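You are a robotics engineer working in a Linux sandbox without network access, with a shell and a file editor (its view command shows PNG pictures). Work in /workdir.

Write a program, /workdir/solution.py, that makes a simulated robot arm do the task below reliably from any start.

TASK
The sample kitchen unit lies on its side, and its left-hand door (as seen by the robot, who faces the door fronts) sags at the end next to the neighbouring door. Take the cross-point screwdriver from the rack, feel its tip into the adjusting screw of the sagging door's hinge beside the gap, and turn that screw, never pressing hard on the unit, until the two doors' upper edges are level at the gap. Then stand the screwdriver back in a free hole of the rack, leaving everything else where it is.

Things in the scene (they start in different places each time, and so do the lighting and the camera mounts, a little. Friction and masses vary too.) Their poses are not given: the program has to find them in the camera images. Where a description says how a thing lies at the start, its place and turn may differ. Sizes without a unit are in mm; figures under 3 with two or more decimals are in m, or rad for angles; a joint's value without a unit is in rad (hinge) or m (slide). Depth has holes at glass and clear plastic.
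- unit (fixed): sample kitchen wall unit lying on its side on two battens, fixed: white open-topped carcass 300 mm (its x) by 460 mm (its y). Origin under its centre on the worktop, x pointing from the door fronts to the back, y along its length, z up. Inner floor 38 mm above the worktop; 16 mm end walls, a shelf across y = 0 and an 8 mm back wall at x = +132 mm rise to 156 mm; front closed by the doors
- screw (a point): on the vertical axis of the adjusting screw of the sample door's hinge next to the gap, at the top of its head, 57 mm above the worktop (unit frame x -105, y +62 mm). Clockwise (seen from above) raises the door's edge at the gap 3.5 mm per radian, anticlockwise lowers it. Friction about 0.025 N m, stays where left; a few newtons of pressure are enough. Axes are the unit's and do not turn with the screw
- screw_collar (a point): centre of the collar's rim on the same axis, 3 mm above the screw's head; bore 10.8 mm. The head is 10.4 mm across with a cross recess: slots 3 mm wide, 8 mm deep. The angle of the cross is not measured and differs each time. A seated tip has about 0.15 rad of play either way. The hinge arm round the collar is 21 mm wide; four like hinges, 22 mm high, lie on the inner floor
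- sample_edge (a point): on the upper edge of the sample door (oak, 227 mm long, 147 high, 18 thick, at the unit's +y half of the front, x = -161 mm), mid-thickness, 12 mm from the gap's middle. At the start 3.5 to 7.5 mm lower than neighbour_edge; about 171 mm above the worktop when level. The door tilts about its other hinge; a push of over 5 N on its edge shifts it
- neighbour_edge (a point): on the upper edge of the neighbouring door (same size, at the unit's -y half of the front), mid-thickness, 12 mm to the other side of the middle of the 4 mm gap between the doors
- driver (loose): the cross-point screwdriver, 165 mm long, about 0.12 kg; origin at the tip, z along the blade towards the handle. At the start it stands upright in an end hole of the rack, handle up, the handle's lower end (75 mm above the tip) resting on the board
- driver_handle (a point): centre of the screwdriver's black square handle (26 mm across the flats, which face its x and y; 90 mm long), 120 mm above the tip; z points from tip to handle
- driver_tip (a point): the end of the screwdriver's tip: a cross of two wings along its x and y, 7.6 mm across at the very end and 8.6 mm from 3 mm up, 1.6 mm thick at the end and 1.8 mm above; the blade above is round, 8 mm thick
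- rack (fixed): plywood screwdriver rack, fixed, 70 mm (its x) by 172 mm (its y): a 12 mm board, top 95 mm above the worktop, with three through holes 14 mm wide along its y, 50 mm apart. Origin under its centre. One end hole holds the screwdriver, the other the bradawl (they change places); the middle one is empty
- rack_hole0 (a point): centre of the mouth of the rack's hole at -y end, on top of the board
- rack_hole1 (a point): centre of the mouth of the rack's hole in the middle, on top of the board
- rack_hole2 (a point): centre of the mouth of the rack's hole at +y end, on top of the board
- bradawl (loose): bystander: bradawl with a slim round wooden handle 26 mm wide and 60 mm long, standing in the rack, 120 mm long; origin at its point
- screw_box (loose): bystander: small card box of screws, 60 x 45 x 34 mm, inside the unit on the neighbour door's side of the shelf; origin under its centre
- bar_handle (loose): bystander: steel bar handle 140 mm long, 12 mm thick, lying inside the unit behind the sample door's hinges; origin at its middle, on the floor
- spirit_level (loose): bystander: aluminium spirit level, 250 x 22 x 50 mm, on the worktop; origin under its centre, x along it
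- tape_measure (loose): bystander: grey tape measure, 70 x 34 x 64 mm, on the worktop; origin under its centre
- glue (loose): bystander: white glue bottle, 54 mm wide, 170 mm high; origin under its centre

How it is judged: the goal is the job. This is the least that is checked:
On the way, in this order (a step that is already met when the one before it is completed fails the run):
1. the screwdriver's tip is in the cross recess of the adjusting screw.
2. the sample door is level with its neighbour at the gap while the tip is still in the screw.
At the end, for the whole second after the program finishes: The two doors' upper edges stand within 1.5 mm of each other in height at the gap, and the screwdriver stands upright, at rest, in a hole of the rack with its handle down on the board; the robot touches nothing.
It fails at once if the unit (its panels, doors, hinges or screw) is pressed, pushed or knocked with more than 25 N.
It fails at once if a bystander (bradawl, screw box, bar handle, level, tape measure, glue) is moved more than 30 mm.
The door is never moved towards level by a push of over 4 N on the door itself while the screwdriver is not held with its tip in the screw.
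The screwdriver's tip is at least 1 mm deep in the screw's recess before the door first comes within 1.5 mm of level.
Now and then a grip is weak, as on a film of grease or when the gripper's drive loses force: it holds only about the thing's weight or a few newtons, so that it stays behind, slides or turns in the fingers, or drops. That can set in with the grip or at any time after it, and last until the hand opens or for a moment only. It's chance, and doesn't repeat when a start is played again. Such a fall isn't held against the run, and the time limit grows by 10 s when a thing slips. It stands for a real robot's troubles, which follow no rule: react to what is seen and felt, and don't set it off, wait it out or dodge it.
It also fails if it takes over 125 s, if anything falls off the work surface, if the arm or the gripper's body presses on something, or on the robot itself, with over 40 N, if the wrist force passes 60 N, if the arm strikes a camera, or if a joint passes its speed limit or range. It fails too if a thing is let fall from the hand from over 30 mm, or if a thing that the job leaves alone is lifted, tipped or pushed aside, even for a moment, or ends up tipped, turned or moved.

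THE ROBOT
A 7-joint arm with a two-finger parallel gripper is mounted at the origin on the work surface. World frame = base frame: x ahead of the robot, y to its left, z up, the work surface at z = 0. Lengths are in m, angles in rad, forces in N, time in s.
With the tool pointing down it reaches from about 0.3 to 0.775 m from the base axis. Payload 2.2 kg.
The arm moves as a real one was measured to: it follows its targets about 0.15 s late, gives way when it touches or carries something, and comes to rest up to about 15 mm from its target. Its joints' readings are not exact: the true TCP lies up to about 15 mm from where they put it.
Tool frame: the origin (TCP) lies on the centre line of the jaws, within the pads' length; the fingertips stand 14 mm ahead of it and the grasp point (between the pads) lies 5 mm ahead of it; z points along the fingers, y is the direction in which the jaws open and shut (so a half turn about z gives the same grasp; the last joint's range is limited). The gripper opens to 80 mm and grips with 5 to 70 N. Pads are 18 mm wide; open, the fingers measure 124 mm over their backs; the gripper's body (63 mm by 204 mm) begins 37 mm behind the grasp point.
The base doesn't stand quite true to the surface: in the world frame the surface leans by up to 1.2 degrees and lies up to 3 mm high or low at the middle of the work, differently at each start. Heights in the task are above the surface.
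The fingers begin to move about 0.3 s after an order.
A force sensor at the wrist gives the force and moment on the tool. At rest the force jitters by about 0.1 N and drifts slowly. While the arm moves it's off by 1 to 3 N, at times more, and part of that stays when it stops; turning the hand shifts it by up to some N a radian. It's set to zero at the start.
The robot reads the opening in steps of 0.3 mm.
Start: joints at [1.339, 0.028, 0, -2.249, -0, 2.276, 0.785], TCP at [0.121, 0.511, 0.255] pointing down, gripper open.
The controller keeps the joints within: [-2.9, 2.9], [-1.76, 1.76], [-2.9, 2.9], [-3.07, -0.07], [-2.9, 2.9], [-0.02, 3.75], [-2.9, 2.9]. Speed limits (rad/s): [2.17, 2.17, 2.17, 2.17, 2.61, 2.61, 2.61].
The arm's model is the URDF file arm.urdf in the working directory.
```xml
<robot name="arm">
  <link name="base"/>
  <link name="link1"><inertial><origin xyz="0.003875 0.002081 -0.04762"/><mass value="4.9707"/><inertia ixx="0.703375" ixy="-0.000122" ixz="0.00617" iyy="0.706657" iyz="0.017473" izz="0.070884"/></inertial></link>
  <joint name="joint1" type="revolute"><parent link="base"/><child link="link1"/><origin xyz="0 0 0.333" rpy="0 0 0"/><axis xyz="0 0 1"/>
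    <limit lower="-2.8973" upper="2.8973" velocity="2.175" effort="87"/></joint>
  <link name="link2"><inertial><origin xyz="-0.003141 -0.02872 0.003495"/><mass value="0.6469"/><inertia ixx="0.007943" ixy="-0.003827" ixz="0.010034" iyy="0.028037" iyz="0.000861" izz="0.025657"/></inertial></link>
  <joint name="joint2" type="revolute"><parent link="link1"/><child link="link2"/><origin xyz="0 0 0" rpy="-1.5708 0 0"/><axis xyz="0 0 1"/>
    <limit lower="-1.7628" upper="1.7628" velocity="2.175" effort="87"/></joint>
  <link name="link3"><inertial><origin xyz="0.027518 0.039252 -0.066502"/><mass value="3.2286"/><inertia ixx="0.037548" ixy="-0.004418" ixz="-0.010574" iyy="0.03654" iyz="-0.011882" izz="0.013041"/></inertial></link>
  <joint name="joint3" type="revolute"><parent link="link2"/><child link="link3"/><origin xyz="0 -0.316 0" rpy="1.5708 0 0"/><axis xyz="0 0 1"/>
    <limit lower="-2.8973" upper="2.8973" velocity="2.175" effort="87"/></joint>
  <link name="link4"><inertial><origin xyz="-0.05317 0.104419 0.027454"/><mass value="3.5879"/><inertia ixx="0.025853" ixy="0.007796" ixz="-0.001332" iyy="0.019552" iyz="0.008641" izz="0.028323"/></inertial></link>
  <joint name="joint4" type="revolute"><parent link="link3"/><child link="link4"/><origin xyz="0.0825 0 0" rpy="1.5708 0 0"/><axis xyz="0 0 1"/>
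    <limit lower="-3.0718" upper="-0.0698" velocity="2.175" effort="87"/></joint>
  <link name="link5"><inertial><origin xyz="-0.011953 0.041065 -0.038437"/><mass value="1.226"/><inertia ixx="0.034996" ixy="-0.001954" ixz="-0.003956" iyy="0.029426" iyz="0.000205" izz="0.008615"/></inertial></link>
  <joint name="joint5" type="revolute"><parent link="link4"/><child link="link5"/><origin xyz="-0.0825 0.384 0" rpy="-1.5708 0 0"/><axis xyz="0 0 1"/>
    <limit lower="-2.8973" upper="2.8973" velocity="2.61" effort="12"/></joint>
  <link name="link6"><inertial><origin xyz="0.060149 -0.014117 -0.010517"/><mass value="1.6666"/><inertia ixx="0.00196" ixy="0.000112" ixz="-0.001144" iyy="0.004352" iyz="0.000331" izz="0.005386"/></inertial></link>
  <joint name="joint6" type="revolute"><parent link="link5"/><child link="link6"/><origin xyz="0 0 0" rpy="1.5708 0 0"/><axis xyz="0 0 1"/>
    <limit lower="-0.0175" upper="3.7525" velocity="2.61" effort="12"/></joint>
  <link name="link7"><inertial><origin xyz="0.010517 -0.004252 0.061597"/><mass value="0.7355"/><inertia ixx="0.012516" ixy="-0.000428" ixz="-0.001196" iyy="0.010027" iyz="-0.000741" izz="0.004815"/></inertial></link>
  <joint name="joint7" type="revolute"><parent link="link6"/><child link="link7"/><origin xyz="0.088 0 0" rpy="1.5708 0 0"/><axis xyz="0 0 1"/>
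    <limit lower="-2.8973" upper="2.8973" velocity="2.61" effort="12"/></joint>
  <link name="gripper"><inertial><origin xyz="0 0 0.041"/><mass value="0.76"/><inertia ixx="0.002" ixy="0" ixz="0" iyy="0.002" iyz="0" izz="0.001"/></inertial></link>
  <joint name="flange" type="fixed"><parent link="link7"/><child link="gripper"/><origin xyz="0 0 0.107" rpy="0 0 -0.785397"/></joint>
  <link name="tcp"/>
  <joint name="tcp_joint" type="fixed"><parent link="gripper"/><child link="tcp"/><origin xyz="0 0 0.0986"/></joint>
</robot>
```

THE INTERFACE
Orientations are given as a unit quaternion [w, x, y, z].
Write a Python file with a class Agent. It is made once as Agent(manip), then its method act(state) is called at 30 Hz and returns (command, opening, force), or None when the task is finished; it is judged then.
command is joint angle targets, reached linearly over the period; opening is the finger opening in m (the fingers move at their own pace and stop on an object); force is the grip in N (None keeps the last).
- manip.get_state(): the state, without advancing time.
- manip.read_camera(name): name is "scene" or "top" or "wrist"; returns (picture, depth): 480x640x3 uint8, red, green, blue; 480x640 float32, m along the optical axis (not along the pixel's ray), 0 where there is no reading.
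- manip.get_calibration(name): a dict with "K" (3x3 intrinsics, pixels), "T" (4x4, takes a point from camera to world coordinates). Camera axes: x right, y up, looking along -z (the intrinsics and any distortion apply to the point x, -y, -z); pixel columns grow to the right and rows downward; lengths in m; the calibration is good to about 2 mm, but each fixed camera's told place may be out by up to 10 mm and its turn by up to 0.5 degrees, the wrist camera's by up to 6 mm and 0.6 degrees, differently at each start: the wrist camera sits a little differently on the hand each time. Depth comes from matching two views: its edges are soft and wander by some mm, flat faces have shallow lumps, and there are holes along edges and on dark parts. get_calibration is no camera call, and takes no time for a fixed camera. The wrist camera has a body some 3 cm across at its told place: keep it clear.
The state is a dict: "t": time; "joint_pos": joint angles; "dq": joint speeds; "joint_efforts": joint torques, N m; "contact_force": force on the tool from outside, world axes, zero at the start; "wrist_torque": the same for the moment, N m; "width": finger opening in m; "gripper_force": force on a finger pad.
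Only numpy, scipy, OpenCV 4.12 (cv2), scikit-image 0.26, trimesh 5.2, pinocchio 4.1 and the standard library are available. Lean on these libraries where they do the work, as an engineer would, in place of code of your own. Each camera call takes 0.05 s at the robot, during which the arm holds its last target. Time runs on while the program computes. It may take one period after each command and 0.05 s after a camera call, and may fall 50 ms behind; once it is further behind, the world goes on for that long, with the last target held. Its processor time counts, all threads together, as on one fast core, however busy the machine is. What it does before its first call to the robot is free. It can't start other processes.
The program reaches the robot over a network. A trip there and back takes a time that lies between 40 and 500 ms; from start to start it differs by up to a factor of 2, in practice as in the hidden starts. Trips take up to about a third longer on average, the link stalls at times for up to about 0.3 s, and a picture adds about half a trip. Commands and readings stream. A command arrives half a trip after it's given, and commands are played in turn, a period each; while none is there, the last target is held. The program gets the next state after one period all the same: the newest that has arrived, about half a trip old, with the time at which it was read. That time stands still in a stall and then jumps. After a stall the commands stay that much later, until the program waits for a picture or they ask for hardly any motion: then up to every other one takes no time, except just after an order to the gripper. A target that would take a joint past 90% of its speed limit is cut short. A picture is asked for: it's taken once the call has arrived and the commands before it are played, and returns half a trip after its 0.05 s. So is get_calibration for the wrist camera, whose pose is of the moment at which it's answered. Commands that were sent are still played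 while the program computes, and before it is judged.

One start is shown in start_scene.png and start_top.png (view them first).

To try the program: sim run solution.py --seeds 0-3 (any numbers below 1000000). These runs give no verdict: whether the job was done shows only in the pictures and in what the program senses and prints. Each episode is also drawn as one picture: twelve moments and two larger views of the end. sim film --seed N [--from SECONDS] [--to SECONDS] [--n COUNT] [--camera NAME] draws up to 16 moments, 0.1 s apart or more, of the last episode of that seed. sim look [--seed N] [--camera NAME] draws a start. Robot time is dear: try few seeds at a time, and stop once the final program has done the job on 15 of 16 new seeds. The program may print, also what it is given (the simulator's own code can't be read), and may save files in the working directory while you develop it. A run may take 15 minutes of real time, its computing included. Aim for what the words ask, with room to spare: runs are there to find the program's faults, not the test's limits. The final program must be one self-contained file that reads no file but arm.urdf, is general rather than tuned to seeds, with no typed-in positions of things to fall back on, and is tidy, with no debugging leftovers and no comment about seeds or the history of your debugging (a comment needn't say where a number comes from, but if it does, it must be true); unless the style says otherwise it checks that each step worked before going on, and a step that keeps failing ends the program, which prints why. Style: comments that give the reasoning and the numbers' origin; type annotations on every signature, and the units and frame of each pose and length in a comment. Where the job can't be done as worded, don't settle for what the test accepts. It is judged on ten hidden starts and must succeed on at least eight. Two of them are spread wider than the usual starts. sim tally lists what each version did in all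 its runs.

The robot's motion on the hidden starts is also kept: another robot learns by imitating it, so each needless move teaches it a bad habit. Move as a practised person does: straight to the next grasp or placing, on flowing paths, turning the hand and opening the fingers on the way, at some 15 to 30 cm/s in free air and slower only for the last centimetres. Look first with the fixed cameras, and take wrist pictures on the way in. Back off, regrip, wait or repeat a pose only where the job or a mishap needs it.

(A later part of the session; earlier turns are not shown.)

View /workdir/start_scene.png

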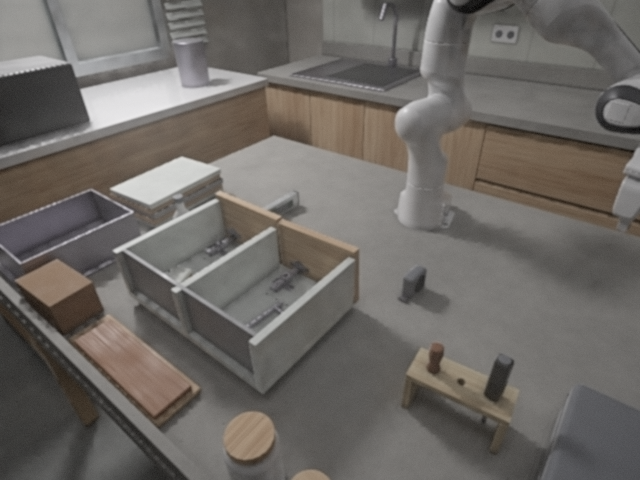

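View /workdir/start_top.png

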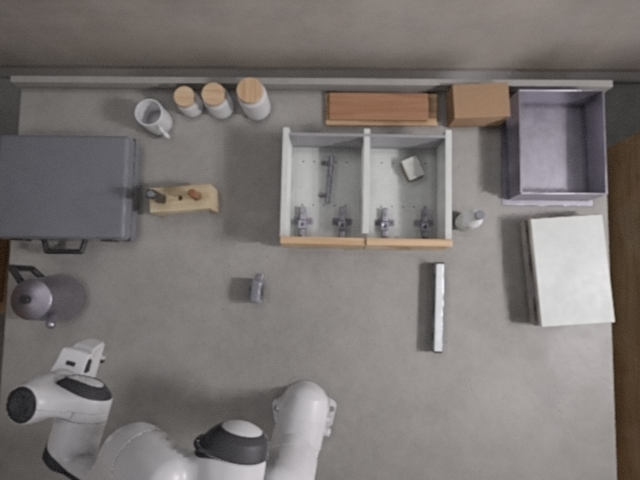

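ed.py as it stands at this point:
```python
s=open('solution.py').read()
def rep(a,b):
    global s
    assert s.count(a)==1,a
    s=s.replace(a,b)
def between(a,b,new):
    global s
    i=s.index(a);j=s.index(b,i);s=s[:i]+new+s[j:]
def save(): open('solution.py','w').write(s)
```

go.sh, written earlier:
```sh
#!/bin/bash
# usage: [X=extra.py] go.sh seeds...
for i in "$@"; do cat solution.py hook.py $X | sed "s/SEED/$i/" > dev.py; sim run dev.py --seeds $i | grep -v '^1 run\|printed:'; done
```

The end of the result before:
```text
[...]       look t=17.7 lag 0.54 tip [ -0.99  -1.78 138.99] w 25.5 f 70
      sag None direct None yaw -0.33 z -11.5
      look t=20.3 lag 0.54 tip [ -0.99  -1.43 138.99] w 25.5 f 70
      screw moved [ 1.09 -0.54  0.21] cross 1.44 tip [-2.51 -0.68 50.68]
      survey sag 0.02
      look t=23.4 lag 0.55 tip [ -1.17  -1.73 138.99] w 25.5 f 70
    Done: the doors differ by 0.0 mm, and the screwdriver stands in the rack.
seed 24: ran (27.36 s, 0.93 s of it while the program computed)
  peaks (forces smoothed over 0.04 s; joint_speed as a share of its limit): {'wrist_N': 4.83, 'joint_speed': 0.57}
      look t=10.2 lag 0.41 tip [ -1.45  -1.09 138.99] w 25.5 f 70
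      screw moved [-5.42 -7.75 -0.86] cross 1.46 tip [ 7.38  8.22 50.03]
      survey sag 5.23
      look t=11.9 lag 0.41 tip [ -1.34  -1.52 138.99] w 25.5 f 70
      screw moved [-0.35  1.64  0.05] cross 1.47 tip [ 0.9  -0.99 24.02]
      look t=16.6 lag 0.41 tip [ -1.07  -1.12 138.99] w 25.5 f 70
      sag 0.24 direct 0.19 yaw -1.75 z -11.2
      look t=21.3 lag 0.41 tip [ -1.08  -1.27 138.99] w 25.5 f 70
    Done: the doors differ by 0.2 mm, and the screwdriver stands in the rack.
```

```bash
cd /workdir; sed -n '1,/^class Agent/p' solution.py | head -c 29000; python3 - <<'E'
import ast
t=ast.parse(open('/workdir/solution.py').read())
for n in ast.walk(t):
    if isinstance(n,ast.FunctionDef) and (n.returns is None or any(a.annotation is None and a.arg!='self' for a in n.args.args)): print('unannotated',n.name)
import re,collections
src=open('/workdir/solution.py').read();c=collections.Counter(re.findall(r'\w+',src))
print([n.name for n in ast.walk(t) if isinstance(n,ast.FunctionDef) and c[n.name]<2],[k for k in c if k.isupper() and len(k)>3 and c[k]<2])
E
```

```text
"""Level a sagging cabinet door by turning its hinge screw with a screwdriver.

The top camera finds the unit and the rack. All that needs precision is measured in the wrist
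camera, which sees the screwdriver and its target in one picture, so that the errors of the
joint readings and of the camera's mount cancel.

Lengths are in m, angles in rad, forces in N, moments in N m and times in s. A pose is a 4x4
matrix, in the world (base) frame unless another is named. The unit, rack and driver frames are
those of the task. The worktop frame is the world frame tilted and lifted onto the surface.
"""
from collections import Counter, deque
from collections.abc import Callable, Generator, Sequence
from dataclasses import dataclass
from typing import Any

import cv2
import numpy as np
import pinocchio as pin
from numpy.linalg import inv, norm
from numpy.typing import ArrayLike
from scipy import ndimage
from scipy.interpolate import CubicSpline
from scipy.optimize import least_squares
from scipy.special import expit

cv2.setNumThreads(1)  # All threads' time counts, so more of them only add overhead.

Array = np.ndarray
State = dict[str, Any]
Steps = Generator[None, None, Any]  # A part of the job; it yields once per control period.
Pattern = Callable[[Array, Array], Array]  # Weights over a thing's own x and y.

PERIOD = 1 / 30
RAMP = 0.45  # Time in which a move reaches its cruising speed.
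QUARTER = np.pi / 2

# The unit, in its own frame (from the task, unless marked as measured).
FLOOR_Z = 0.038
SHELF_Z = 0.156
DOOR_X, DOOR_Z = -0.161, 0.171
EDGE_Y = 0.012  # The doors are compared this far to either side of the gap.
PIVOT_Y = 0.176  # The hinge about which the sample door tilts (measured).
COLLAR = np.array([-0.105, 0.062, 0.060])  # Centre of the collar's rim.
BLOCK = (0.013, 0.0105)  # Half length (measured) and half width of the block round the collar.
BORE_RADIUS, SLOT_HALF = 0.0054, 0.0015
HEAD_DEPTH, SEAT_DEPTH = 0.003, 0.011  # The screw's head and its recess's floor, below the rim.
RISE_PER_RAD = 0.0035
PLAY = 0.15

# The rack and the driver, each in its own frame (from the task).
BOARD_Z, HOLE_Y, HOLE_RADIUS = 0.095, 0.050, 0.007
BLADE_LENGTH, DRIVER_LENGTH = 0.075, 0.165
BLADE_RADIUS, HANDLE_HALF = 0.004, 0.013

# The driver's pose in the tool frame when gripped as planned. The handle ends 6 mm short of the
# gripper's body, so that it can slide 30 mm before it leaves the pads.
GRIP = np.array([[1, 0, 0, 0], [0, -1, 0, 0], [0, 0, -1, 0.139], [0, 0, 0, 1.0]])
GRIP_FORCE = 70.0
OPENING = 0.056  # Clears the handle's 37 mm diagonal by 10 mm a side.
HOVER = 0.087  # The empty hand's height above a grasp for a picture: 47 mm clear of the cap.
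CARRY_Z = DOOR_Z + 0.045  # Tip above the worktop: clears the doors even after a full slide.
LEVEL_TOLERANCE = 0.0006  # Well inside the 1.5 mm allowed; the doors are measured to 0.2 mm.
DRIVER_WEIGHT = 1.2
FORCE_LIMIT = 14.0  # A move gives up here, well short of the unit's 25 N.
WRIST_END = 2.85  # The last joint is never taken further towards its limit.

# Heights of the tip above the collar's rim, and the driver's yaw in the unit frame.
SURVEY_HEIGHT, SURVEY_YAW = 0.05, -0.45  # The camera sees screw and gap past the fingers.
AIM_HEIGHT = 0.024  # The lowest at which the blade leaves the bore in view.
PROBE_HEIGHT = -0.0085  # Free in the recess. The arm yields 1 mm to 1.2 N: 7 N on the head.
ENTERED_HEIGHT = -0.0062  # Clearly below the screw's head.
PRESS_HEIGHT = -SEAT_DEPTH - 0.003  # A few newtons on the recess's floor.


class Failure(Exception):
    """A step that cannot be done; it ends the program."""


class Mishap(Exception):
    """Something has gone wrong that another try may put right."""


class Unseen(Mishap):
    """A picture does not show what it should."""


class Dropped(Mishap):
    """The screwdriver is no longer between the fingers."""


class Weak(Mishap):
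    """The grip is weak while the screwdriver stands where it can be let go and gripped anew."""


class Blocked(Mishap):
    """A move has met more resistance than it should."""


# ---------------------------------------------------------------------------------- geometry

def pose(position: ArrayLike = (0, 0, 0), rotation: ArrayLike = (0, 0, 0)) -> Array:
    """The pose with this position and rotation vector."""
    return pin.SE3(pin.exp3(np.array(rotation, float)), np.array(position, float)).homogeneous


def above(frame: Array, height: float, yaw: float = 0.0) -> Array:
    """The frame shifted along its own z axis and turned about it."""
    return frame @ pose((0, 0, height), (0, 0, yaw))


def transform(frame: Array, points: ArrayLike) -> Array:
    """Points given in the frame, expressed in the frame's parent."""
    return np.asarray(points) @ frame[:3, :3].T + frame[:3, 3]


def yaw_of(frame: Array) -> float:
    """The heading of the frame's x axis about its parent's z."""
    return float(np.arctan2(frame[1, 0], frame[0, 0]))


def bearing(frame: Array) -> float:
    """The direction in which the frame's origin lies from the robot's base."""
    return float(np.arctan2(frame[1, 3], frame[0, 3]))


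def nearest_quarter(angle: float, near: float) -> float:
    """The angle plus the whole quarter turns that bring it closest to `near`."""
    return angle + QUARTER * round((near - angle) / QUARTER)


def in_plan(points: Array, place: Array) -> Array:
    """The points' x and y in the frame of a thing that stands at (x, y, yaw)."""
    return transform(inv(pose((*place[:2], 0), (0, 0, place[2]))), points)[:, :2].T


def inside(points: Array, centre: ArrayLike, half: ArrayLike) -> Array:
    """Those of the points that lie in a box."""
    return points[(np.abs(points - centre) < half).all(axis=1)]


# -------------------------------------------------------------------------------- perception

@dataclass
class View:
    """A picture with its depth, intrinsics and the camera's world pose."""
    rgb: Array
    depth: Array
    intrinsics: Array
    camera: Array

    def lift(self, rows: Array, cols: Array, frame: Array) -> Array:
        """The points seen at these pixels, in the given frame."""
        k, z = self.intrinsics, self.depth[rows, cols]
        seen = np.stack([(cols - k[0, 2]) / k[0, 0] * z, (k[1, 2] - rows) / k[1, 1] * z, -z], -1)
        return transform(inv(frame) @ self.camera, seen)

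    def points(self, frame: Array, stride: int = 1, mask: Array | bool = True) -> Array:
        """The points of all pixels that have depth and lie in the mask, in the given frame."""
        rows, cols = np.nonzero(((self.depth > 0) & mask)[::stride, ::stride])
        return self.lift(rows * stride, cols * stride, frame)

    def pixels(self, frame: Array, points: Array) -> tuple[Array, Array]:
        """The rows and columns at which points of the given frame appear."""
        x, y, z = np.moveaxis(transform(inv(self.camera) @ frame, points), -1, 0)
        k = self.intrinsics
        return k[1, 2] + k[1, 1] * y / z, k[0, 2] - k[0, 0] * x / z

    def relief(self, frame: Array, x: Array, y: Array) -> Array:
        """The frame z at which the rays through its points (x, y, 0) end; NaN if unknown."""
        rows, cols = self.pixels(frame, np.stack([x, y, 0 * x], -1))
        rows = np.clip(np.rint(rows), 0, self.depth.shape[0] - 1).astype(int)
        cols = np.clip(np.rint(cols), 0, self.depth.shape[1] - 1).astype(int)
        return np.where(self.depth[rows, cols] > 0, self.lift(rows, cols, frame)[..., 2], np.nan)


def grid(half: float, cell: float) -> Array:
    """The x and y of a square grid about the origin."""
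    n = round(half / cell)
    return np.mgrid[-n:n + 1, -n:n + 1] * cell


def share(mask: Array) -> Array:
    """Weights that average over the mask."""
    return mask / mask.sum()


def correlate(image: Array, weights: Array) -> Array:
    """The weighted sum of the image about each of its cells."""
    return cv2.filter2D(image.astype(np.float32), -1, weights.astype(np.float32),
                        borderType=cv2.BORDER_CONSTANT)


def level_on(points: Array, height: float, bands: Sequence[float], name: str) -> Array:
    """The tilt and lift of the points' frame that puts their main plane at z = height."""
    if len(points) < 200:
        raise Unseen(f"the {name} is not in view")
    terms = np.c_[points[:, :2], np.ones(len(points))]
    plane = np.array([0, 0, np.median(points[:, 2])])
    for band in bands:
        near = np.abs(terms @ plane - points[:, 2]) < band
        plane = np.linalg.lstsq(terms[near], points[near, 2], rcond=None)[0]
    return pose((0, 0, plane[2]), (plane[1], -plane[0], 0)) @ pose((0, 0, -height))


def find_worktop(view: View) -> Array:
    """The worktop's pose, from a fixed camera."""
    points = inside(view.points(np.eye(4), 4), (0.4, 0, 0), (0.4, 0.6, 0.05))
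    return level_on(points, 0, (0.025, 0.012, 0.006, 0.006), "worktop")


def match_plan(layers: Sequence[tuple[Array, Pattern]], half: float,
               yaws: Array) -> tuple[float, Array]:
    """The best score and place (x, y, yaw) of patterns laid over plan views of point sets."""
    cell = 0.005  # Coarser than the top camera's 3 mm pixels, so that surfaces have no gaps.
    edges = np.arange(0, 1.0, cell), np.arange(-0.8, 0.8, cell)  # All that the arm can reach.
    plans = [np.histogram2d(*points[:, :2].T, edges)[0] > 0 for points, _ in layers]
    u, v = grid(half, cell)
    found = []
    for yaw in yaws:
        x, y = np.cos(yaw) * u + np.sin(yaw) * v, np.cos(yaw) * v - np.sin(yaw) * u
        score = sum(correlate(plan, pattern(x, y)) for plan, (_, pattern) in zip(plans, layers))
        i, j = np.unravel_index(score.argmax(), score.shape)
        found.append((score[i, j], np.array([edges[0][i] + cell / 2, edges[1][j] + cell / 2, yaw])))
    return max(found, key=lambda entry: entry[0])


def find_unit(view: View, worktop: Array) -> Array:
    """The unit's pose, from the plan of its walls' upper edges in a fixed camera."""
    def off_walls(x: Array, y: Array) -> Array:
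        along = np.hypot(np.minimum(abs(x - DOOR_X), abs(x - 0.132)), (abs(y) - 0.23).clip(0))
        across = np.hypot(np.minimum(abs(abs(y) - 0.222), abs(y)), (abs(x) - 0.15).clip(0))
        return np.minimum(along, across)

    def walls(x: Array, y: Array) -> Array:
        distance = off_walls(x, y)
        return share(distance < 0.007) - share(abs(distance - 0.03) < 0.01)

    tops = inside(view.points(worktop), (0, 0, (SHELF_Z + DOOR_Z) / 2), (1, 1, 0.023))
    # The robot faces the door fronts, which settles the plan's near symmetry.
    score, place = match_plan([(tops, walls)], 0.32, np.radians(np.arange(-48, 49, 3)))
    if score < 0.5:  # A full match scores 1.
        raise Unseen("the unit was not found")
    tops = tops[off_walls(*in_plan(tops, place)) < 0.02]
    x, y, yaw = least_squares(lambda p: off_walls(*in_plan(tops, p)), place,
                              loss="soft_l1", f_scale=0.008).x
    return worktop @ pose((x, y, 0), (0, 0, yaw))


def find_driver_hole(view: View, worktop: Array) -> Array:
    """The pose of the mouth of the rack's hole that holds the driver, from a fixed camera."""
    def off_board(x: Array, y: Array) -> Array:
        return np.maximum(abs(x) - 0.035, abs(y) - 0.086)

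    def board(x: Array, y: Array) -> Array:
        bare = (off_board(x, y) < 0) & (np.hypot(x, abs(y) - HOLE_Y) > 0.018)
        return share(bare) - share(abs(off_board(x, y) - 0.012) < 0.008)

    def handles(x: Array, y: Array) -> Array:
        off_hole = np.hypot(x, abs(y) - HOLE_Y)
        return share(off_hole < 0.012) - share((off_board(x, y) < 0.01) & (off_hole > 0.025))

    redness = (view.rgb[..., 0] + 1.0) / (view.rgb[..., 2] + 1.0)
    wooden = redness > 1.08 * np.median(redness)  # The board reads 1.2 or more on this scale.
    wood = inside(view.points(worktop, mask=wooden), (0, 0, BOARD_Z), (1, 1, 0.012))
    tall = inside(view.points(worktop), (0, 0, BOARD_Z + 0.068), (1, 1, 0.038))
    score, place = match_plan([(wood, board), (tall, handles)], 0.12,
                              np.radians(np.arange(-90, 90, 6)))
    if score < 1.1:  # Either pattern alone scores 1 at most.
        raise Unseen("the rack was not found")
    wood = wood[off_board(*in_plan(wood, place)) < 0.01]
    place = least_squares(lambda p: (off_board(*in_plan(wood, p)) + 0.006).clip(0), place).x
    x, y = in_plan(tall, place)
    # The driver's handle stands 30 mm taller than the bradawl's.
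    end = max((-HOLE_Y, HOLE_Y),
              key=lambda e: np.sum((np.hypot(x, y - e) < 0.02) & (tall[:, 2] > BOARD_Z + 0.072)))
    return worktop @ pose((*place[:2], 0), (0, 0, place[2])) @ pose((0, end, BOARD_Z))


def mount_error(view: View, tool: Array, width: float) -> Array:
    """How far the empty fingertips appear from where they are, in the tool frame."""
    pad_side, pad_back = 0.009, -0.004  # Faces of the 18 mm pads, which end 14 mm past the TCP.
    points = inside(view.points(tool), 0, (0.025, width / 2 + 0.025, 0.022))
    tips = points[points[:, 2] > 0.003]
    left, right = tips[tips[:, 1] > 0, 1], tips[tips[:, 1] < 0, 1]
    if min(len(left), len(right)) < 100:
        raise Unseen("the wrist camera does not see both fingertips")
    error = np.array([np.percentile(tips[:, 0], 85) - pad_side,
                      (np.percentile(left, 20) + np.percentile(right, 80)) / 2, 0])
    for _ in range(3):
        x, y, z = (points - error).T
        outward = abs(y) - width / 2
        on_pad = abs(outward - 0.005) < 0.0025
        error[2] += np.median(z[on_pad & (abs(x) < 0.006)]) - pad_back
        abreast = abs(points[:, 2] - error[2] - 0.005) < 0.005
        error[0] += np.median(x[on_pad & abreast & (x > 0)]) - pad_side
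        inner = abreast & (abs(x) < 0.006) & (abs(outward) < 0.004)
        error[1] += (np.median(y[inner & (y > 0)]) + np.median(y[inner & (y < 0)])) / 2
    return error


def off_handle(points: Array) -> Array:
    """Signed distance of driver-frame points from the handle, whose edges look rounded."""
    rounding, half_length = 0.004, (DRIVER_LENGTH - BLADE_LENGTH) / 2
    beyond = (abs(points - (0, 0, BLADE_LENGTH + half_length))
              - (HANDLE_HALF, HANDLE_HALF, half_length) + rounding)
    return norm(beyond.clip(0), axis=1) + beyond.max(axis=1).clip(None, 0) - rounding


def level_on_board(view: View, hole: Array) -> Array:
    """The hole's pose, tilted and lifted onto the rack's board as the wrist camera sees it."""
    points = inside(view.points(hole, 2), 0, (0.045, 0.07, 0.028))
    return hole @ level_on(points, 0, (0.006, 0.003, 0.0015), "rack's board")


def find_standing_driver(view: View, tip: Array, may_lean: bool) -> Array | None:
    """The pose of a driver that stands near the origin of `tip`, or leans from it, if any."""
    # In the screw it may lean by 0.3 rad, which takes its cap 50 mm aside and 8 mm down.
    points = inside(view.points(tip, 3), (0, 0, 0.128), (0.065, 0.065, 0.043))
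    cap = points[points[:, 2] > DRIVER_LENGTH - (0.015 if may_lean else 0.007)]
    if len(cap) < 40:
        return None
    x, y, _ = np.median(cap, axis=0)

    def placed(p: Sequence[float]) -> Array:
        """The driver with its cap at (p[0], p[1]) and its yaw p[2]."""
        if may_lean:
            return above(pose(rotation=np.array([-p[1], p[0], 0]) / DRIVER_LENGTH), 0, p[2])
        return pose((p[0], p[1], 0), (0, 0, p[2]))

    points = points[norm(transform(inv(placed((x, y, 0))), points)[:, :2], axis=1) < 0.023]
    fit = min((least_squares(lambda p: off_handle(transform(inv(placed(p)), points)), (x, y, yaw),
                             loss="cauchy", f_scale=0.001, x_scale=(1, 1, 50))
               for yaw in np.arange(3) * QUARTER / 3), key=lambda result: result.cost)
    # A handle that is there fits to about 0.5 mm.
    return tip @ placed(fit.x) if np.median(abs(fit.fun)) < 0.0015 else None


def find_grip(view: View, tool: Array) -> Array:
    """The held driver's pose in the tool frame."""
    points = inside(view.points(tool), (0, 0, 0.085), (0.07, 0.012, 0.095))
    # The pads leave the driver free only to slide and swing in the tool's xz plane. The flat of
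    # the handle that faces the camera gives the swing.
    flat = inside(points, (0.013, 0, 0.02), (0.025, 0.005, 0.025))
    if len(flat) < 200:
        raise Unseen("the screwdriver's handle is not to be seen")
    slope, front = least_squares(lambda p: np.polyval(p, flat[:, 2]) - flat[:, 0],
                                 (0, np.median(flat[:, 0])), loss="soft_l1", f_scale=0.0005).x
    grip = pose((front - HANDLE_HALF * np.hypot(1, slope), 0, 0), (0, np.arctan(slope), 0)) @ GRIP
    # The handle's lower end gives the slide. Soft depth edges smear it into a ramp, whose
    # middle was measured to lie 70.6 mm above the tip.
    ramp = inside(transform(inv(grip), points), (0.0085, 0, 0.058), (0.003, 0.003, 0.035))
    if len(ramp) < 5:
        raise Unseen("the end of the screwdriver's handle is not to be seen")
    eye = (inv(tool @ grip) @ view.camera)[:3, 3]
    along_rays = eye[2] + (ramp[:, 2] - eye[2]) * (0.0085 - eye[0]) / (ramp[:, 0] - eye[0])
    slide = np.median(along_rays) - 0.0706
    if abs(slide) > 0.0018:  # Less is within this reading's error; the grasp itself is truer.
        grip = above(grip, slide)
    # The round blade just above the wings places the tip: swing the driver about the pads.
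    bias = np.array([0.0002, 0.0005])  # This fit's mean offset from the tip in colour pictures.
    for reach in (0.008, 0.0055):
        blade = inside(transform(inv(grip), points), (0.004, 0, 0.026),
                       (reach - 0.002, reach, 0.016))
        if len(blade) < 40:
            raise Unseen("the screwdriver's blade is not to be seen")
        x, y = least_squares(lambda p: norm(blade[:, :2] - p, axis=1) - BLADE_RADIUS,
                             np.median(blade[:, :2], axis=0) - (0.003, 0),
                             loss="cauchy", f_scale=0.0004).x - bias
        pads = inv(grip)[2, 3]
        swing = np.array([y, -x, 0]) / (pads - 0.026)
        grip = grip @ pose((0, 0, pads), swing) @ pose((0, 0, -pads))
    return grip


def find_bore(view: View, frame: Array, radius: float, land: tuple[float, float],
              reach: float, name: str) -> Array:
    """The frame shifted in its plane, by up to `reach`, onto a bore in a flat rectangular land."""
    cell = 0.0005
    x, y = grid(reach + max(land), cell)
    height = view.relief(frame, x, y)
    u, v = grid(max(land), cell)
    bore = np.hypot(u, v) < radius
    flat = ~bore & (abs(u) < land[0]) & (abs(v) < land[1])
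    # Whatever the blade hides counts half. Depth is often missing inside a dark bore.
    hidden = 0.5 * (height > 0.003)
    score = (correlate((abs(height) < 0.0012) + hidden, share(flat))
             + correlate(~(height > -0.0025) + hidden, share(bore)))
    score[np.maximum(abs(x), abs(y)) > reach] = 0
    if score.max() < 1.25:  # A plain face or a void scores 1, a full match 2.
        raise Unseen(f"the {name} was not found")
    best = score > score.max() - 0.02
    return frame @ pose((np.median(x[best]), np.median(y[best]), 0))


def find_hole(view: View, hole: Array) -> Array:
    """The pose of the mouth of the rack's empty hole that lies within 20 mm of `hole`."""
    hole = find_bore(view, level_on_board(view, hole), HOLE_RADIUS, (2 * HOLE_RADIUS,) * 2, 0.02,
                     "rack's hole")
    # Seen aslant, the match is centred on the hole's axis 3.5 mm below the mouth (measured).
    eye = (inv(hole) @ view.camera)[:3, 3]
    return hole @ pose((*(-0.0035 * eye[:2] / eye[2]), 0))


def level_on_floor(view: View, collar: Array) -> Array:
    """The collar's pose, tilted and lifted to match the unit's floor in the wrist camera."""
    floor = FLOOR_Z - COLLAR[2]
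    points = inside(view.points(collar, 3), (0.09, 0.05, floor), (0.12, 0.09, 0.02))
    return collar @ level_on(points, floor, (0.008, 0.003, 0.0015), "unit's floor")


def find_screw(view: View, collar: Array) -> tuple[Array, float]:
    """The collar's pose and the yaw of the cross in it, from a pose good to a millimetre or two.

    Rays are followed down through a model of the bore and the recess, and the model is moved
    until they end where the camera says they do.
    """
    x, y = grid(0.008, 0.0004)
    height = view.relief(collar, x, y)
    hidden = ndimage.binary_dilation(height > 0.003, iterations=3)  # Behind the blade.
    known = np.isfinite(height) & ~hidden
    x, y, height = x[known], y[known], height[known]
    eye = (inv(collar) @ view.camera)[:3, 3]
    layer, blur, slot_reach = 0.001, 0.0003, 0.0047  # The last two are read off the pictures.
    depths = np.arange(layer / 2, SEAT_DEPTH, layer)[:, None]

    def misfit(p: Array) -> Array:
        u, v = x - p[0] - depths * eye[0] / eye[2], y - p[1] - depths * eye[1] / eye[2]
        a, b = abs(np.cos(p[2]) * u + np.sin(p[2]) * v), abs(np.cos(p[2]) * v - np.sin(p[2]) * u)
        in_cross = np.minimum(SLOT_HALF - np.minimum(a, b), slot_reach - np.maximum(a, b))
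        room = np.where(depths < HEAD_DEPTH, BORE_RADIUS - np.hypot(u, v), in_cross)
        return -layer * expit(np.minimum.accumulate(room) / blur).sum(axis=0) - height

    fit = min((least_squares(misfit, (0, 0, yaw), loss="soft_l1", f_scale=0.001,
                             x_scale=(0.001, 0.001, 0.3), ftol=1e-4)
               for yaw in np.arange(1, 4) * QUARTER / 3), key=lambda result: result.cost)
    return collar @ pose((*fit.x[:2], 0)), float(fit.x[2])


def door_top(view: View, collar: Array, side: int) -> Array:
    """Unit-frame (y, z) along the visible upper edge of the sample (+1) or other (-1) door."""
    points = view.points(collar @ pose(-COLLAR))
    points = inside(points, (DOOR_X, side * 0.115, DOOR_Z - 0.002), (0.004, 0.11, 0.012))
    patches = (inside(points, (DOOR_X, side * y, DOOR_Z), (1, 0.005, 1))
               for y in np.arange(EDGE_Y, 0.21, 0.01))
    # A patch on the flat top scatters by 0.6 mm; one smeared by an edge in front scatters more.
    return np.array([np.median(patch[:, 1:], axis=0) for patch in patches
                     if len(patch) > 80 and patch[:, 2].std() < 0.001]).reshape(-1, 2)


# --------------------------------------------------------------------------------------- arm

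class Arm:
    """Kinematics, and joint targets that make the soft, sticky arm follow a path closely.

    Logged efforts fit springs and dampers at the joints and at the flange, acting against dry
    friction that leaves some 4 mm of dead band. So each target leads the path by the stretch
    that gives the torque needed for damping, inertia, friction and the unmodelled load.
    """
    # Rounded fits to logged efforts: N m/rad and N m s/rad; at the flange N/m and N s/m first.
    JOINT_SPRING = np.diag([40, 30, 50, 25, 35, 25, 10.0])
    JOINT_DAMPER = np.diag([4, 6, 5, 5, 3, 2, 1.0])
    FLANGE_SPRING = np.diag([750, 750, 750, 15, 15, 15.0])
    FLANGE_DAMPER = np.diag([37, 37, 37, 2, 2, 2.0])
    FRICTION = (0.82, 1.11, 0.7, 0.9, 0.81, 0.92, 0.49)  # N m, as logged; refined on the way.
    LOAD = (-0.3, -1.4, -0.2, 0.6, 0, 0, 0)  # N m beyond the model's gravity; likewise.
    MOVED = [0, 1, 3, 4, 5, 6]  # Six joints suffice, so the third is left where it sticks.

    def __init__(self) -> None:
        self.model = pin.buildModelFromUrdf("arm.urdf")
        self.data = self.model.createData()
        self.tcp, self.flange = self.model.getFrameId("tcp"), self.model.getFrameId("gripper")
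        self.q, self.speed, self.acceleration = np.zeros((3, 7))  # The path's present point.
        self.target = np.zeros(7)
        self.sliding = np.zeros(7)  # Share of each joint's friction that is fed forward, -1..1.
        self.effort_offset = np.zeros(7)  # The effort sensors' error, N m.
        self.drag = np.c_[self.LOAD, self.FRICTION]  # Each joint's Kalman filter state, N m.
        self.drag_variance = np.tile(np.diag([0.4, 0.03]) ** 2, (7, 1, 1))
        self.recent: deque[State] = deque(maxlen=5)

    def tool(self, q: Array) -> Array:
        """The tool's pose at these joint angles."""
        pin.framesForwardKinematics(self.model, self.data, q)
        return self.data.oMf[self.tcp].homogeneous

    def jacobian(self, q: Array, frame: int) -> Array:
        """A frame's Jacobian, in world axes."""
        return pin.computeFrameJacobian(self.model, self.data, q, frame, pin.LOCAL_WORLD_ALIGNED)

    def solve(self, tool: Array, q: Array) -> Array:
        """The joint angles for a tool pose, from angles that are nearly right."""
        q = q.copy()
        for _ in range(3):
            now = self.tool(q)
            error = np.r_[tool[:3, 3] - now[:3, 3], pin.log3(tool[:3, :3] @ now[:3, :3].T)]
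            q[self.MOVED] += np.linalg.solve(self.jacobian(q, self.tcp)[:, self.MOVED], error)
        return q

    @staticmethod
    def within_reach(tool: Array) -> Array:
        """The downward tool pose, drawn smoothly towards the base if the elbow would lock."""
        # From the URDF: the wrist's centre is 206 mm above the TCP and 88 mm nearer the base, and
        # at most 719 mm from the shoulder, which is 333 mm high.
        radius, rise = norm(tool[:2, 3]), tool[2, 3] + 0.206 - 0.333
        beyond = radius - 0.088 - np.sqrt(0.708 ** 2 - rise ** 2)
        return pose((*(-0.003 * np.logaddexp(0, beyond / 0.003) * tool[:2, 3] / radius), 0)) @ tool

    def plan(self, tools: Sequence[Array]) -> Array:
        """Joint angles a period apart through the tool poses, within 70% of the speed limits."""
        path = [self.q]
        for tool in tools:
            path.append(self.solve(self.within_reach(tool), path[-1]))
        path, model = np.array(path), self.model
        stretch = (abs(np.diff(path, axis=0)) / (0.7 * model.velocityLimit * PERIOD)).max()
        in_range = (path > model.lowerPositionLimit) & (path < model.upperPositionLimit)
        if stretch > 4 or not in_range.all():  # So great a speed means a singular pose.
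            raise Failure("a move lies beyond the arm's limits")
        steps = np.linspace(0, len(tools), int(np.ceil(len(tools) * max(stretch, 1))) + 1)
        path = CubicSpline(np.arange(len(path)), path)(steps)
        return np.vstack([path, path[-1], path[-1]])  # Two periods at rest take the lead off.

    def impedance(self, q: Array) -> tuple[Array, Array]:
        """The controller's stiffness and damping in joint space."""
        j = self.jacobian(q, self.flange)
        return (self.JOINT_SPRING + j.T @ self.FLANGE_SPRING @ j,
                self.JOINT_DAMPER + j.T @ self.FLANGE_DAMPER @ j)

    def gravity(self, q: Array) -> Array:
        """The joint torques that bear the model's weight."""
        return pin.computeGeneralizedGravity(self.model, self.data, q).copy()

    def learn(self, state: State) -> None:
        """Refine load and friction from the efforts of the joints that slide in free air."""
        if self.recent and state["t"] <= self.recent[-1]["t"]:
            return
        self.recent.append(state)
        times = np.array([s["t"] for s in self.recent])
        if len(times) < 5 or np.ptp(times) > 6 * PERIOD:
            return
        bend, speed, q = np.polyfit(times - times[2], [s["joint_pos"] for s in self.recent], 2)
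        acceleration = 2 * bend
        surplus = (np.mean([s["joint_efforts"] for s in self.recent][1:4], axis=0)
                   - pin.rnea(self.model, self.data, q, speed, acceleration))
        # The load drifts as the arm travels, and efforts are least sure in brisk motion.
        self.drag_variance[:, 0, 0] += 0.3 ** 2 * norm(speed) * PERIOD
        noise = 0.08 ** 2 + (0.3 * norm(speed[:6])) ** 2 + (0.15 * norm(acceleration[:6])) ** 2
        for j in np.flatnonzero(abs(speed) > 0.002 + 2 * PERIOD * abs(acceleration)):
            terms, variance = np.array([1, np.sign(speed[j])]), self.drag_variance[j]
            gain = variance @ terms / (terms @ variance @ terms + noise)
            self.drag[j] += gain * (surplus[j] - terms @ self.drag[j])
            variance -= np.outer(gain, terms @ variance)

    def add_weight(self, weight: float) -> None:
        """Allow for a weight, in N, that the hand takes up (or, if negative, puts down)."""
        self.drag[:, 0] += weight * self.jacobian(self.q, self.tcp)[2]

    def rest_at(self, state: State) -> None:
        """Go on from where the arm has come to rest; its springs' torque is then known."""
        self.q = np.array(state["joint_pos"])
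        springs = self.impedance(self.q)[0] @ (self.target - self.q)
        self.effort_offset = state["joint_efforts"] - self.gravity(self.q) - springs

    def command(self) -> Array:
        """The joint target for the path's present point."""
        stiffness, damping = self.impedance(self.q)
        # Friction is fed forward for all but creeping motion, and eased in over two periods.
        self.sliding += np.clip(np.clip(self.speed / 0.0005[] ['BORDER_CONSTANT', 'LOCAL_WORLD_ALIGNED', 'URDF']
```

```bash
cd /workdir; python3 - <<'E'
from ed import *
rep("    # Rounded fits to logged efforts: N m/rad and N m s/rad; at the flange N/m and N s/m first.\n","    # Round values that agree with the logged efforts, in N m/rad and N m s/rad; the flange's\n    # first three are in N/m and N s/m.\n")
rep("    layer, blur, slot_reach = 0.001, 0.0003, 0.0047  # The last two are read off the pictures.\n","    # The model's step in depth, the softness of its edges, and its slots' assumed half length.\n    layer, blur, slot_reach = 0.001, 0.0003, 0.0047\n")
rep("The lowest at which the blade leaves the bore in view.","Close, yet the blade leaves the bore in view.")
rep("the doors are measured to 0.2 mm.","views agree to about 0.2 mm.")
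rep("The last joint is never taken further towards its limit.","A turn of the screw takes the last joint this far at most, of its 2.9.")
rep("The arm yields 1 mm to 1.2 N: 7 N on the head.","On the head, the arm's give makes it some 5 N.")
rep("The board reads 1.2 or more on this scale.","The board reads 1.2 times the median or more.")
rep("(0.045, 0.07, 0.028)","(0.045, 0.07, 0.035)")
rep("GRIP_FORCE = 70.0","GRIP_FORCE = 70.0  # The most there is: a side force at the tip has 134 mm of leverage on the pads.")
rep("DRIVER_WEIGHT = 1.2","DRIVER_WEIGHT = 1.2  # Its 0.12 kg.")
save()
E
awk 'length>100{print FILENAME": "FNR}' solution.py; sim run solution.py --seeds 100-107
```

```text
seed 100: ran (28.72 s, 0.73 s of it while the program computed)
  peaks (forces smoothed over 0.04 s; joint_speed as a share of its limit): {'wrist_N': 4.9, 'joint_speed': 0.44}
  printed:
    Done: the doors differ by 0.0 mm, and the screwdriver stands in the rack.
seed 101: ran (28.07 s, 0.75 s of it while the program computed)
  peaks (forces smoothed over 0.04 s; joint_speed as a share of its limit): {'wrist_N': 4.68, 'joint_speed': 0.53}
  printed:
    Done: the doors differ by 0.5 mm, and the screwdriver stands in the rack.
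seed 102: ran (27.94 s, 0.76 s of it while the program computed)
  peaks (forces smoothed over 0.04 s; joint_speed as a share of its limit): {'wrist_N': 4.49, 'joint_speed': 0.48}
  printed:
    At 6.3 s, the grip has gone weak in the rack.
    Done: the doors differ by 0.0 mm, and the screwdriver stands in the rack.
seed 103: ran (27.32 s, 0.81 s of it while the program computed)
  peaks (forces smoothed over 0.04 s; joint_speed as a share of its limit): {'wrist_N': 5.0, 'joint_speed': 0.43}
  printed:
    Done: the doors differ by 0.2 mm, and the screwdriver stands in the rack.
seed 104: ran (26.71 s, 0.76 s of it while the program computed)
  peaks (forces smoothed over 0.04 s; joint_speed as a share of its limit): {'wrist_N': 5.24, 'joint_speed': 0.46}
  printed:
    Done: the doors differ by 0.2 mm, and the screwdriver stands in the rack.
seed 105: ran (26.75 s, 0.68 s of it while the program computed)
  peaks (forces smoothed over 0.04 s; joint_speed as a share of its limit): {'wrist_N': 4.33, 'joint_speed': 0.54}
  printed:
    Done: the doors differ by 0.3 mm, and the screwdriver stands in the rack.
seed 106: ran (28.25 s, 0.76 s of it while the program computed)
  peaks (forces smoothed over 0.04 s; joint_speed as a share of its limit): {'wrist_N': 3.38, 'joint_speed': 0.54}
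  printed:
    Done: the doors differ by 0.2 mm, and the screwdriver stands in the rack.
seed 107: ran (29.14 s, 0.67 s of it while the program computed)
  peaks (forces smoothed over 0.04 s; joint_speed as a share of its limit): {'wrist_N': 5.47, 'joint_speed': 0.54}
  printed:
    At 6.7 s, the grip has gone weak in the rack.
    Done: the doors differ by 0.0 mm, and the screwdriver stands in the rack.
seed 100 drawn, picture: /workdir/pics/film_50_100.png
seed 101 drawn, picture: /workdir/pics/film_50_101.png
seed 102 drawn, picture: /workdir/pics/film_50_102.png
seed 103 drawn, picture: /workdir/pics/film_50_103.png
seed 104 drawn, picture: /workdir/pics/film_50_104.png
seed 105 drawn, picture: /workdir/pics/film_50_105.png
seed 106 drawn, picture: /workdir/pics/film_50_106.png
seed 107 drawn, picture: /workdir/pics/film_50_107.png
8 run
```

```bash
cd /workdir; sim run solution.py --seeds 108-115 | grep -v 'drawn\|printed'; sim tally | tail -42 | cut -c1-200; python3 - <<'E'
import cv2,glob,numpy as np
ims=[cv2.resize(cv2.imread(glob.glob(f'pics/film_*_{n}.png')[0])[675:],(640,240),interpolation=cv2.INTER_AREA) for n in range(100,116)]
ims+=[ims[0]*0]*2
cv2.imwrite('pics/a.png',np.vstack([np.hstack(ims[i:i+3]) for i in range(0,18,3)]))
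E
f=$(sim film --seed 101 --from 10 --to 19.5 --n 16 --camera wrist | awk '{print $2}'); cp $f pics/b.png
```

View /workdir/pics/a.png

View /workdir/pics/b.png

```text
seed 108: ran (31.72 s, 0.71 s of it while the program computed)
  peaks (forces smoothed over 0.04 s; joint_speed as a share of its limit): {'wrist_N': 2.49, 'joint_speed': 0.52}
    At 17.2 s, the grip has gone weak in the screw.
    Done: the doors differ by 0.2 mm, and the screwdriver stands in the rack.
seed 109: ran (26.75 s, 0.7 s of it while the program computed)
  peaks (forces smoothed over 0.04 s; joint_speed as a share of its limit): {'wrist_N': 6.5, 'joint_speed': 0.56}
    Done: the doors differ by 0.3 mm, and the screwdriver stands in the rack.
seed 110: ran (25.17 s, 0.74 s of it while the program computed)
  peaks (forces smoothed over 0.04 s; joint_speed as a share of its limit): {'wrist_N': 4.46, 'joint_speed': 0.45}
    Done: the doors differ by 0.1 mm, and the screwdriver stands in the rack.
seed 111: ran (27.82 s, 0.73 s of it while the program computed)
  peaks (forces smoothed over 0.04 s; joint_speed as a share of its limit): {'wrist_N': 4.82, 'joint_speed': 0.58}
    Done: the doors differ by 0.1 mm, and the screwdriver stands in the rack.
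seed 112: ran (30.83 s, 0.9 s of it while the program computed)
  peaks (forces smoothed over 0.04 s; joint_speed as a share of its limit): {'wrist_N': 3.21, 'joint_speed': 0.55}
    Done: the doors differ by 0.1 mm, and the screwdriver stands in the rack.
seed 113: ran (26.15 s, 0.8 s of it while the program computed)
  peaks (forces smoothed over 0.04 s; joint_speed as a share of its limit): {'wrist_N': 4.74, 'joint_speed': 0.57}
    Done: the doors differ by 0.4 mm, and the screwdriver stands in the rack.
seed 114: ran (26.32 s, 0.72 s of it while the program computed)
  peaks (forces smoothed over 0.04 s; joint_speed as a share of its limit): {'wrist_N': 5.2, 'joint_speed': 0.45}
    Done: the doors differ by 0.0 mm, and the screwdriver stands in the rack.
seed 115: ran (28.47 s, 0.84 s of it while the program computed)
  peaks (forces smoothed over 0.04 s; joint_speed as a share of its limit): {'wrist_N': 4.08, 'joint_speed': 0.55}
    Done: the doors differ by 0.1 mm, and the screwdriver stands in the rack.
8 run
versions 1-20: 31 runs
version 21, dev.py: 1 runs, on seeds 15; peak wrist force 7 N, highest fall 0 mm, largest shift of a thing to be left alone 0 mm
version 22, dev.py: 1 runs, on seeds 20; peak wrist force 5 N, highest fall 0 mm, largest shift of a thing to be left alone 0 mm
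version 23, dev.py: 1 runs, on seeds 21; peak wrist force 7 N, highest fall 0 mm, largest shift of a thing to be left alone 0 mm
version 24, dev.py: 1 runs, on seeds 22; peak wrist force 5 N, highest fall 0 mm, largest shift of a thing to be left alone 0 mm
version 25, dev.py: 1 runs, on seeds 23; peak wrist force 4 N, highest fall 0 mm, largest shift of a thing to be left alone 0 mm
version 26, dev.py: 1 runs, on seeds 24; peak wrist force 4 N, highest fall 0 mm, largest shift of a thing to be left alone 0 mm
version 27, dev.py: 1 runs, on seeds 25; peak wrist force 3 N, highest fall 0 mm, largest shift of a thing to be left alone 0 mm
version 28, dev.py: 1 runs, on seeds 26; peak wrist force 8 N, highest fall 0 mm, largest shift of a thing to be left alone 0 mm
version 29, dev.py: 1 runs, on seeds 27; peak wrist force 6 N, highest fall 0 mm, largest shift of a thing to be left alone 0 mm
version 30, dev.py: 1 runs, on seeds 0; peak wrist force 5 N, highest fall 0 mm, largest shift of a thing to be left alone 0 mm
version 31, dev.py: 1 runs, on seeds 24; peak wrist force 5 N, highest fall 0 mm, largest shift of a thing to be left alone 0 mm
version 32, solution.py as it stands: 16 runs, on seeds 100-115; peak wrist force 6 N, highest fall 0 mm, largest shift of a thing to be left alone 0 mm
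```

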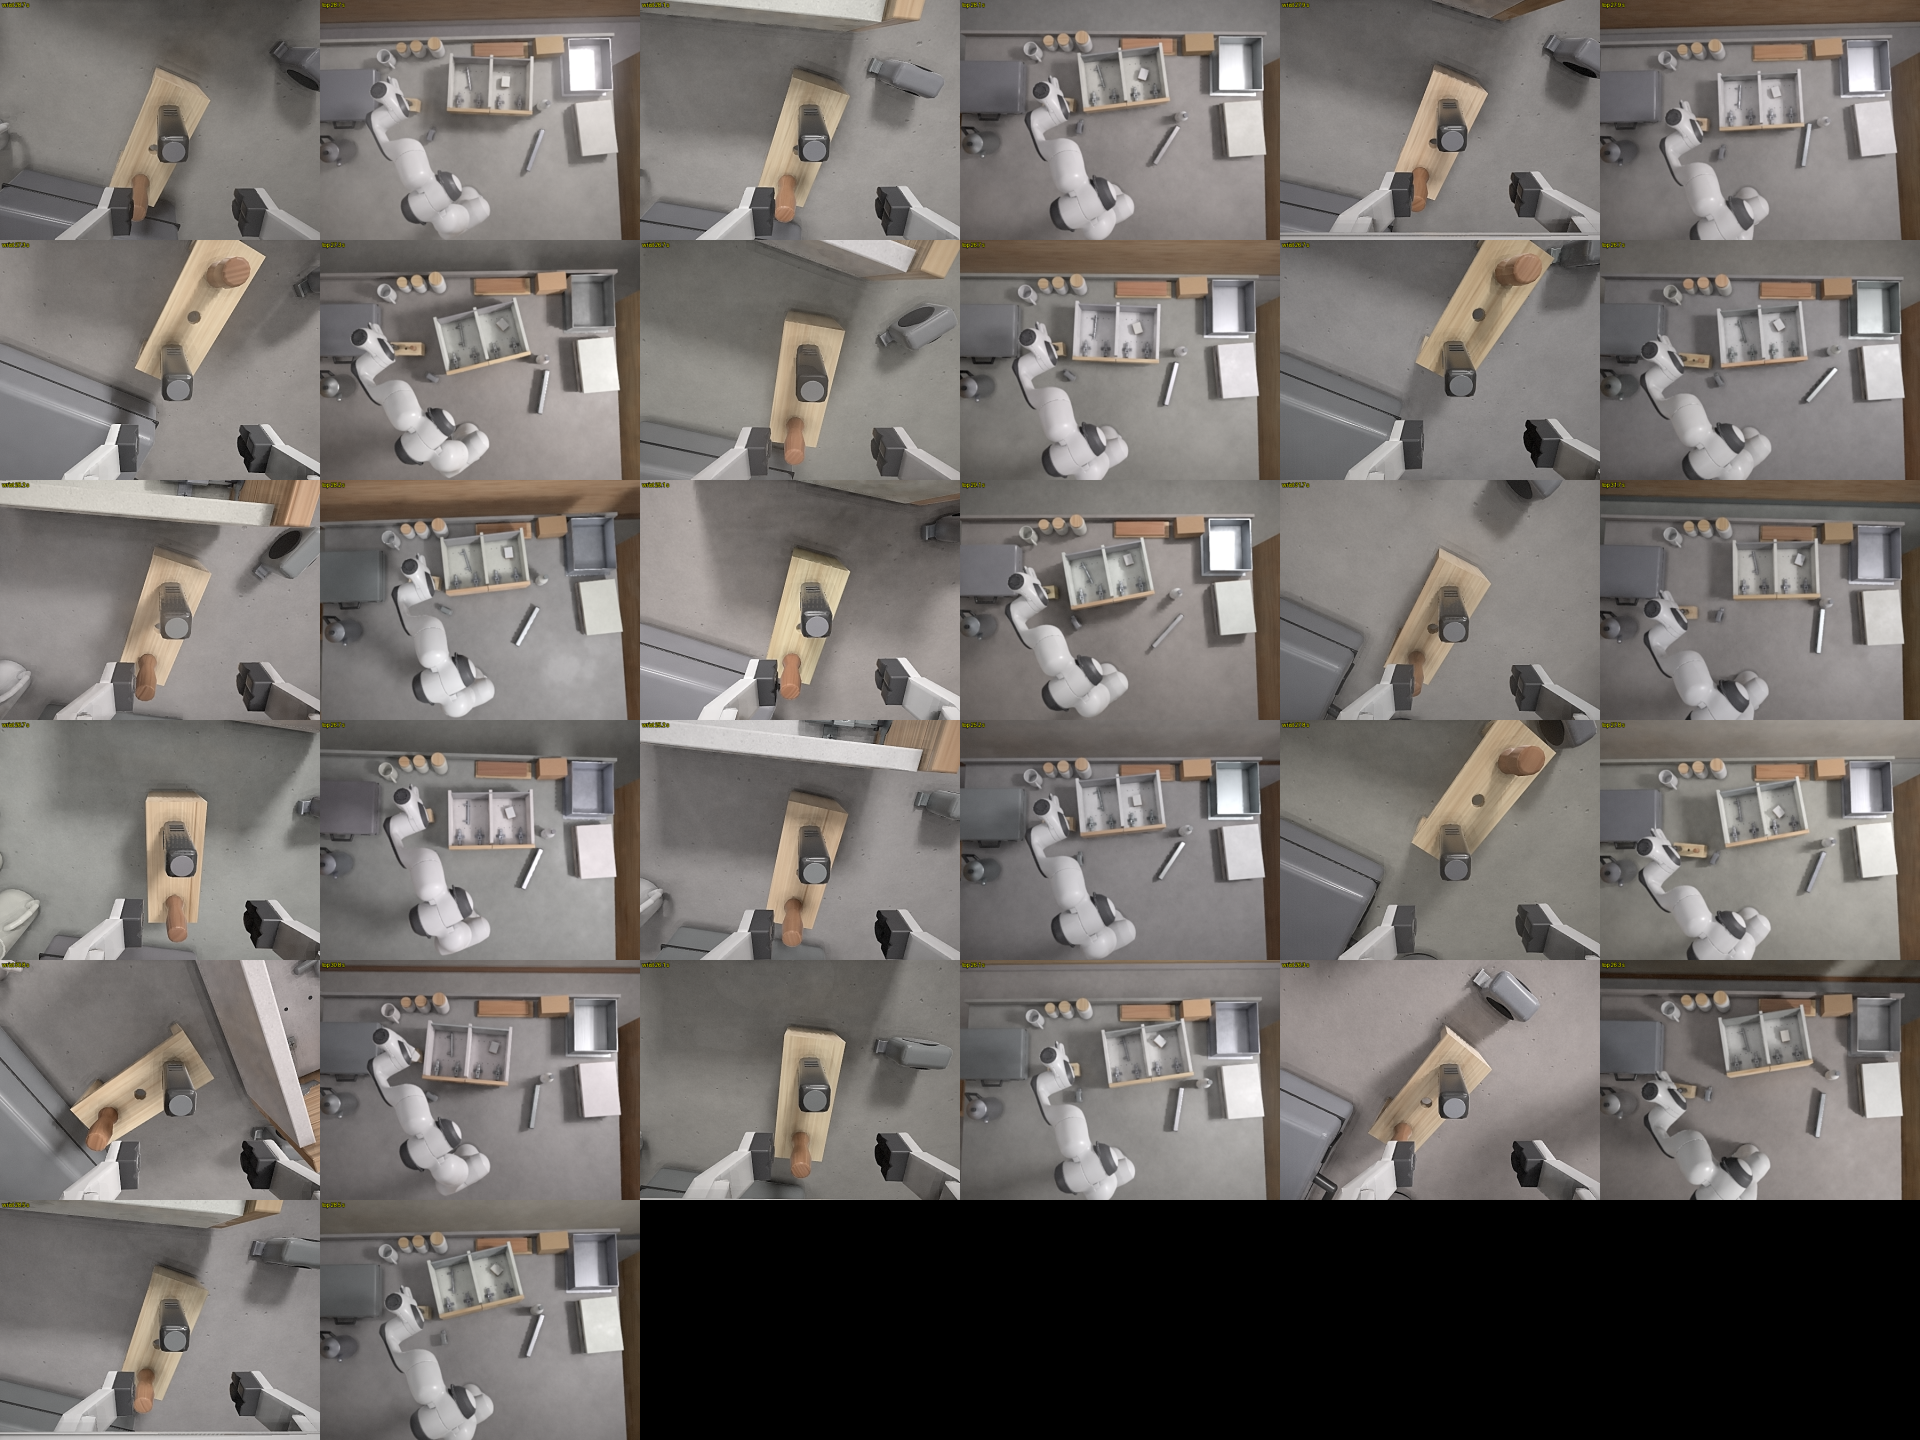

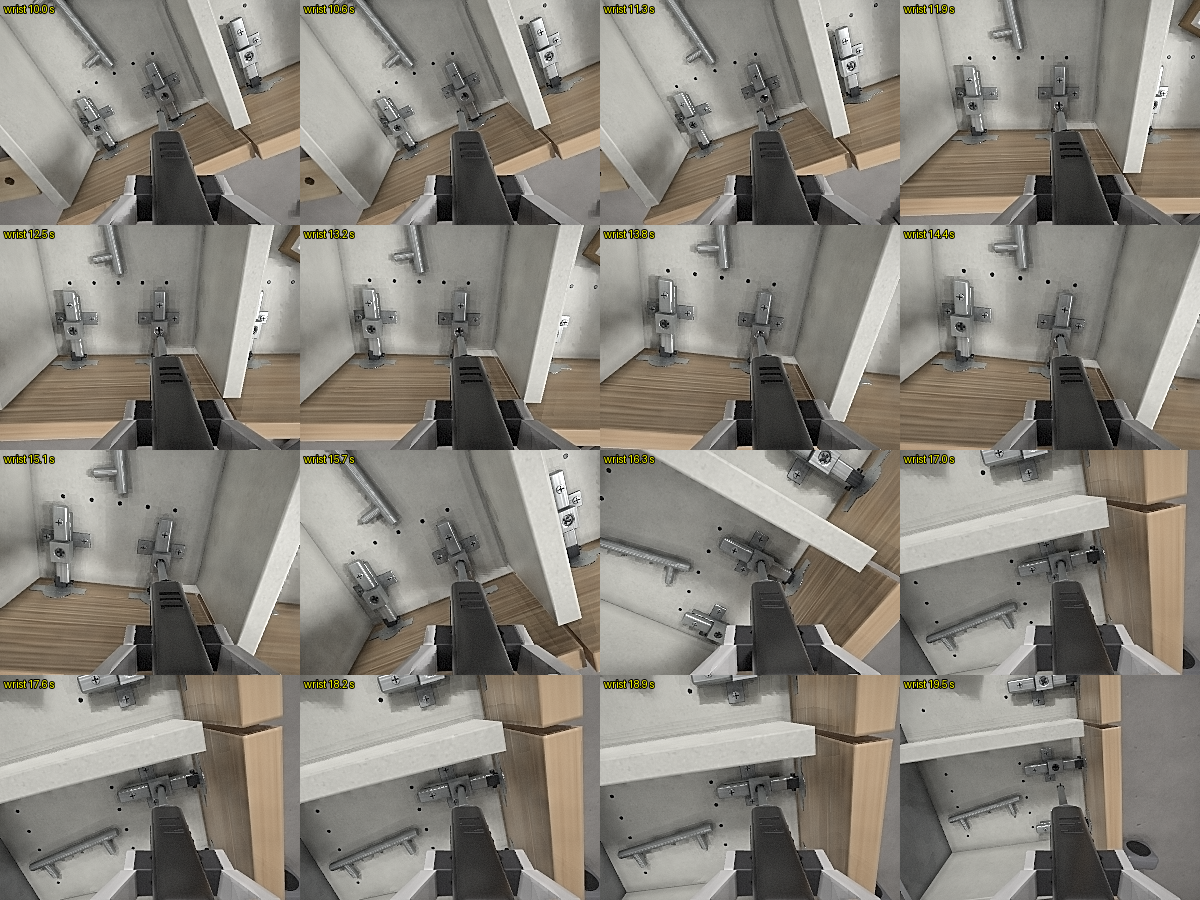

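```bash
cd /workdir; mkdir -p scratch; mv data dev.py ed.py ex1.py ex2.py go.sh grab.py hook.py idf.py idf2.py inj_*.py lib0.py per.py show.py v.py scratch/; rm -rf __pycache__; ls; sim tally | tail -1
```

```text
arm.urdf
pics
scratch
solution.py
start_scene.png
start_top.png
version 32, solution.py as it stands: 16 runs, on seeds 100-115; peak wrist force 6 N, highest fall 0 mm, largest shift of a thing to be left alone 0 mm
```

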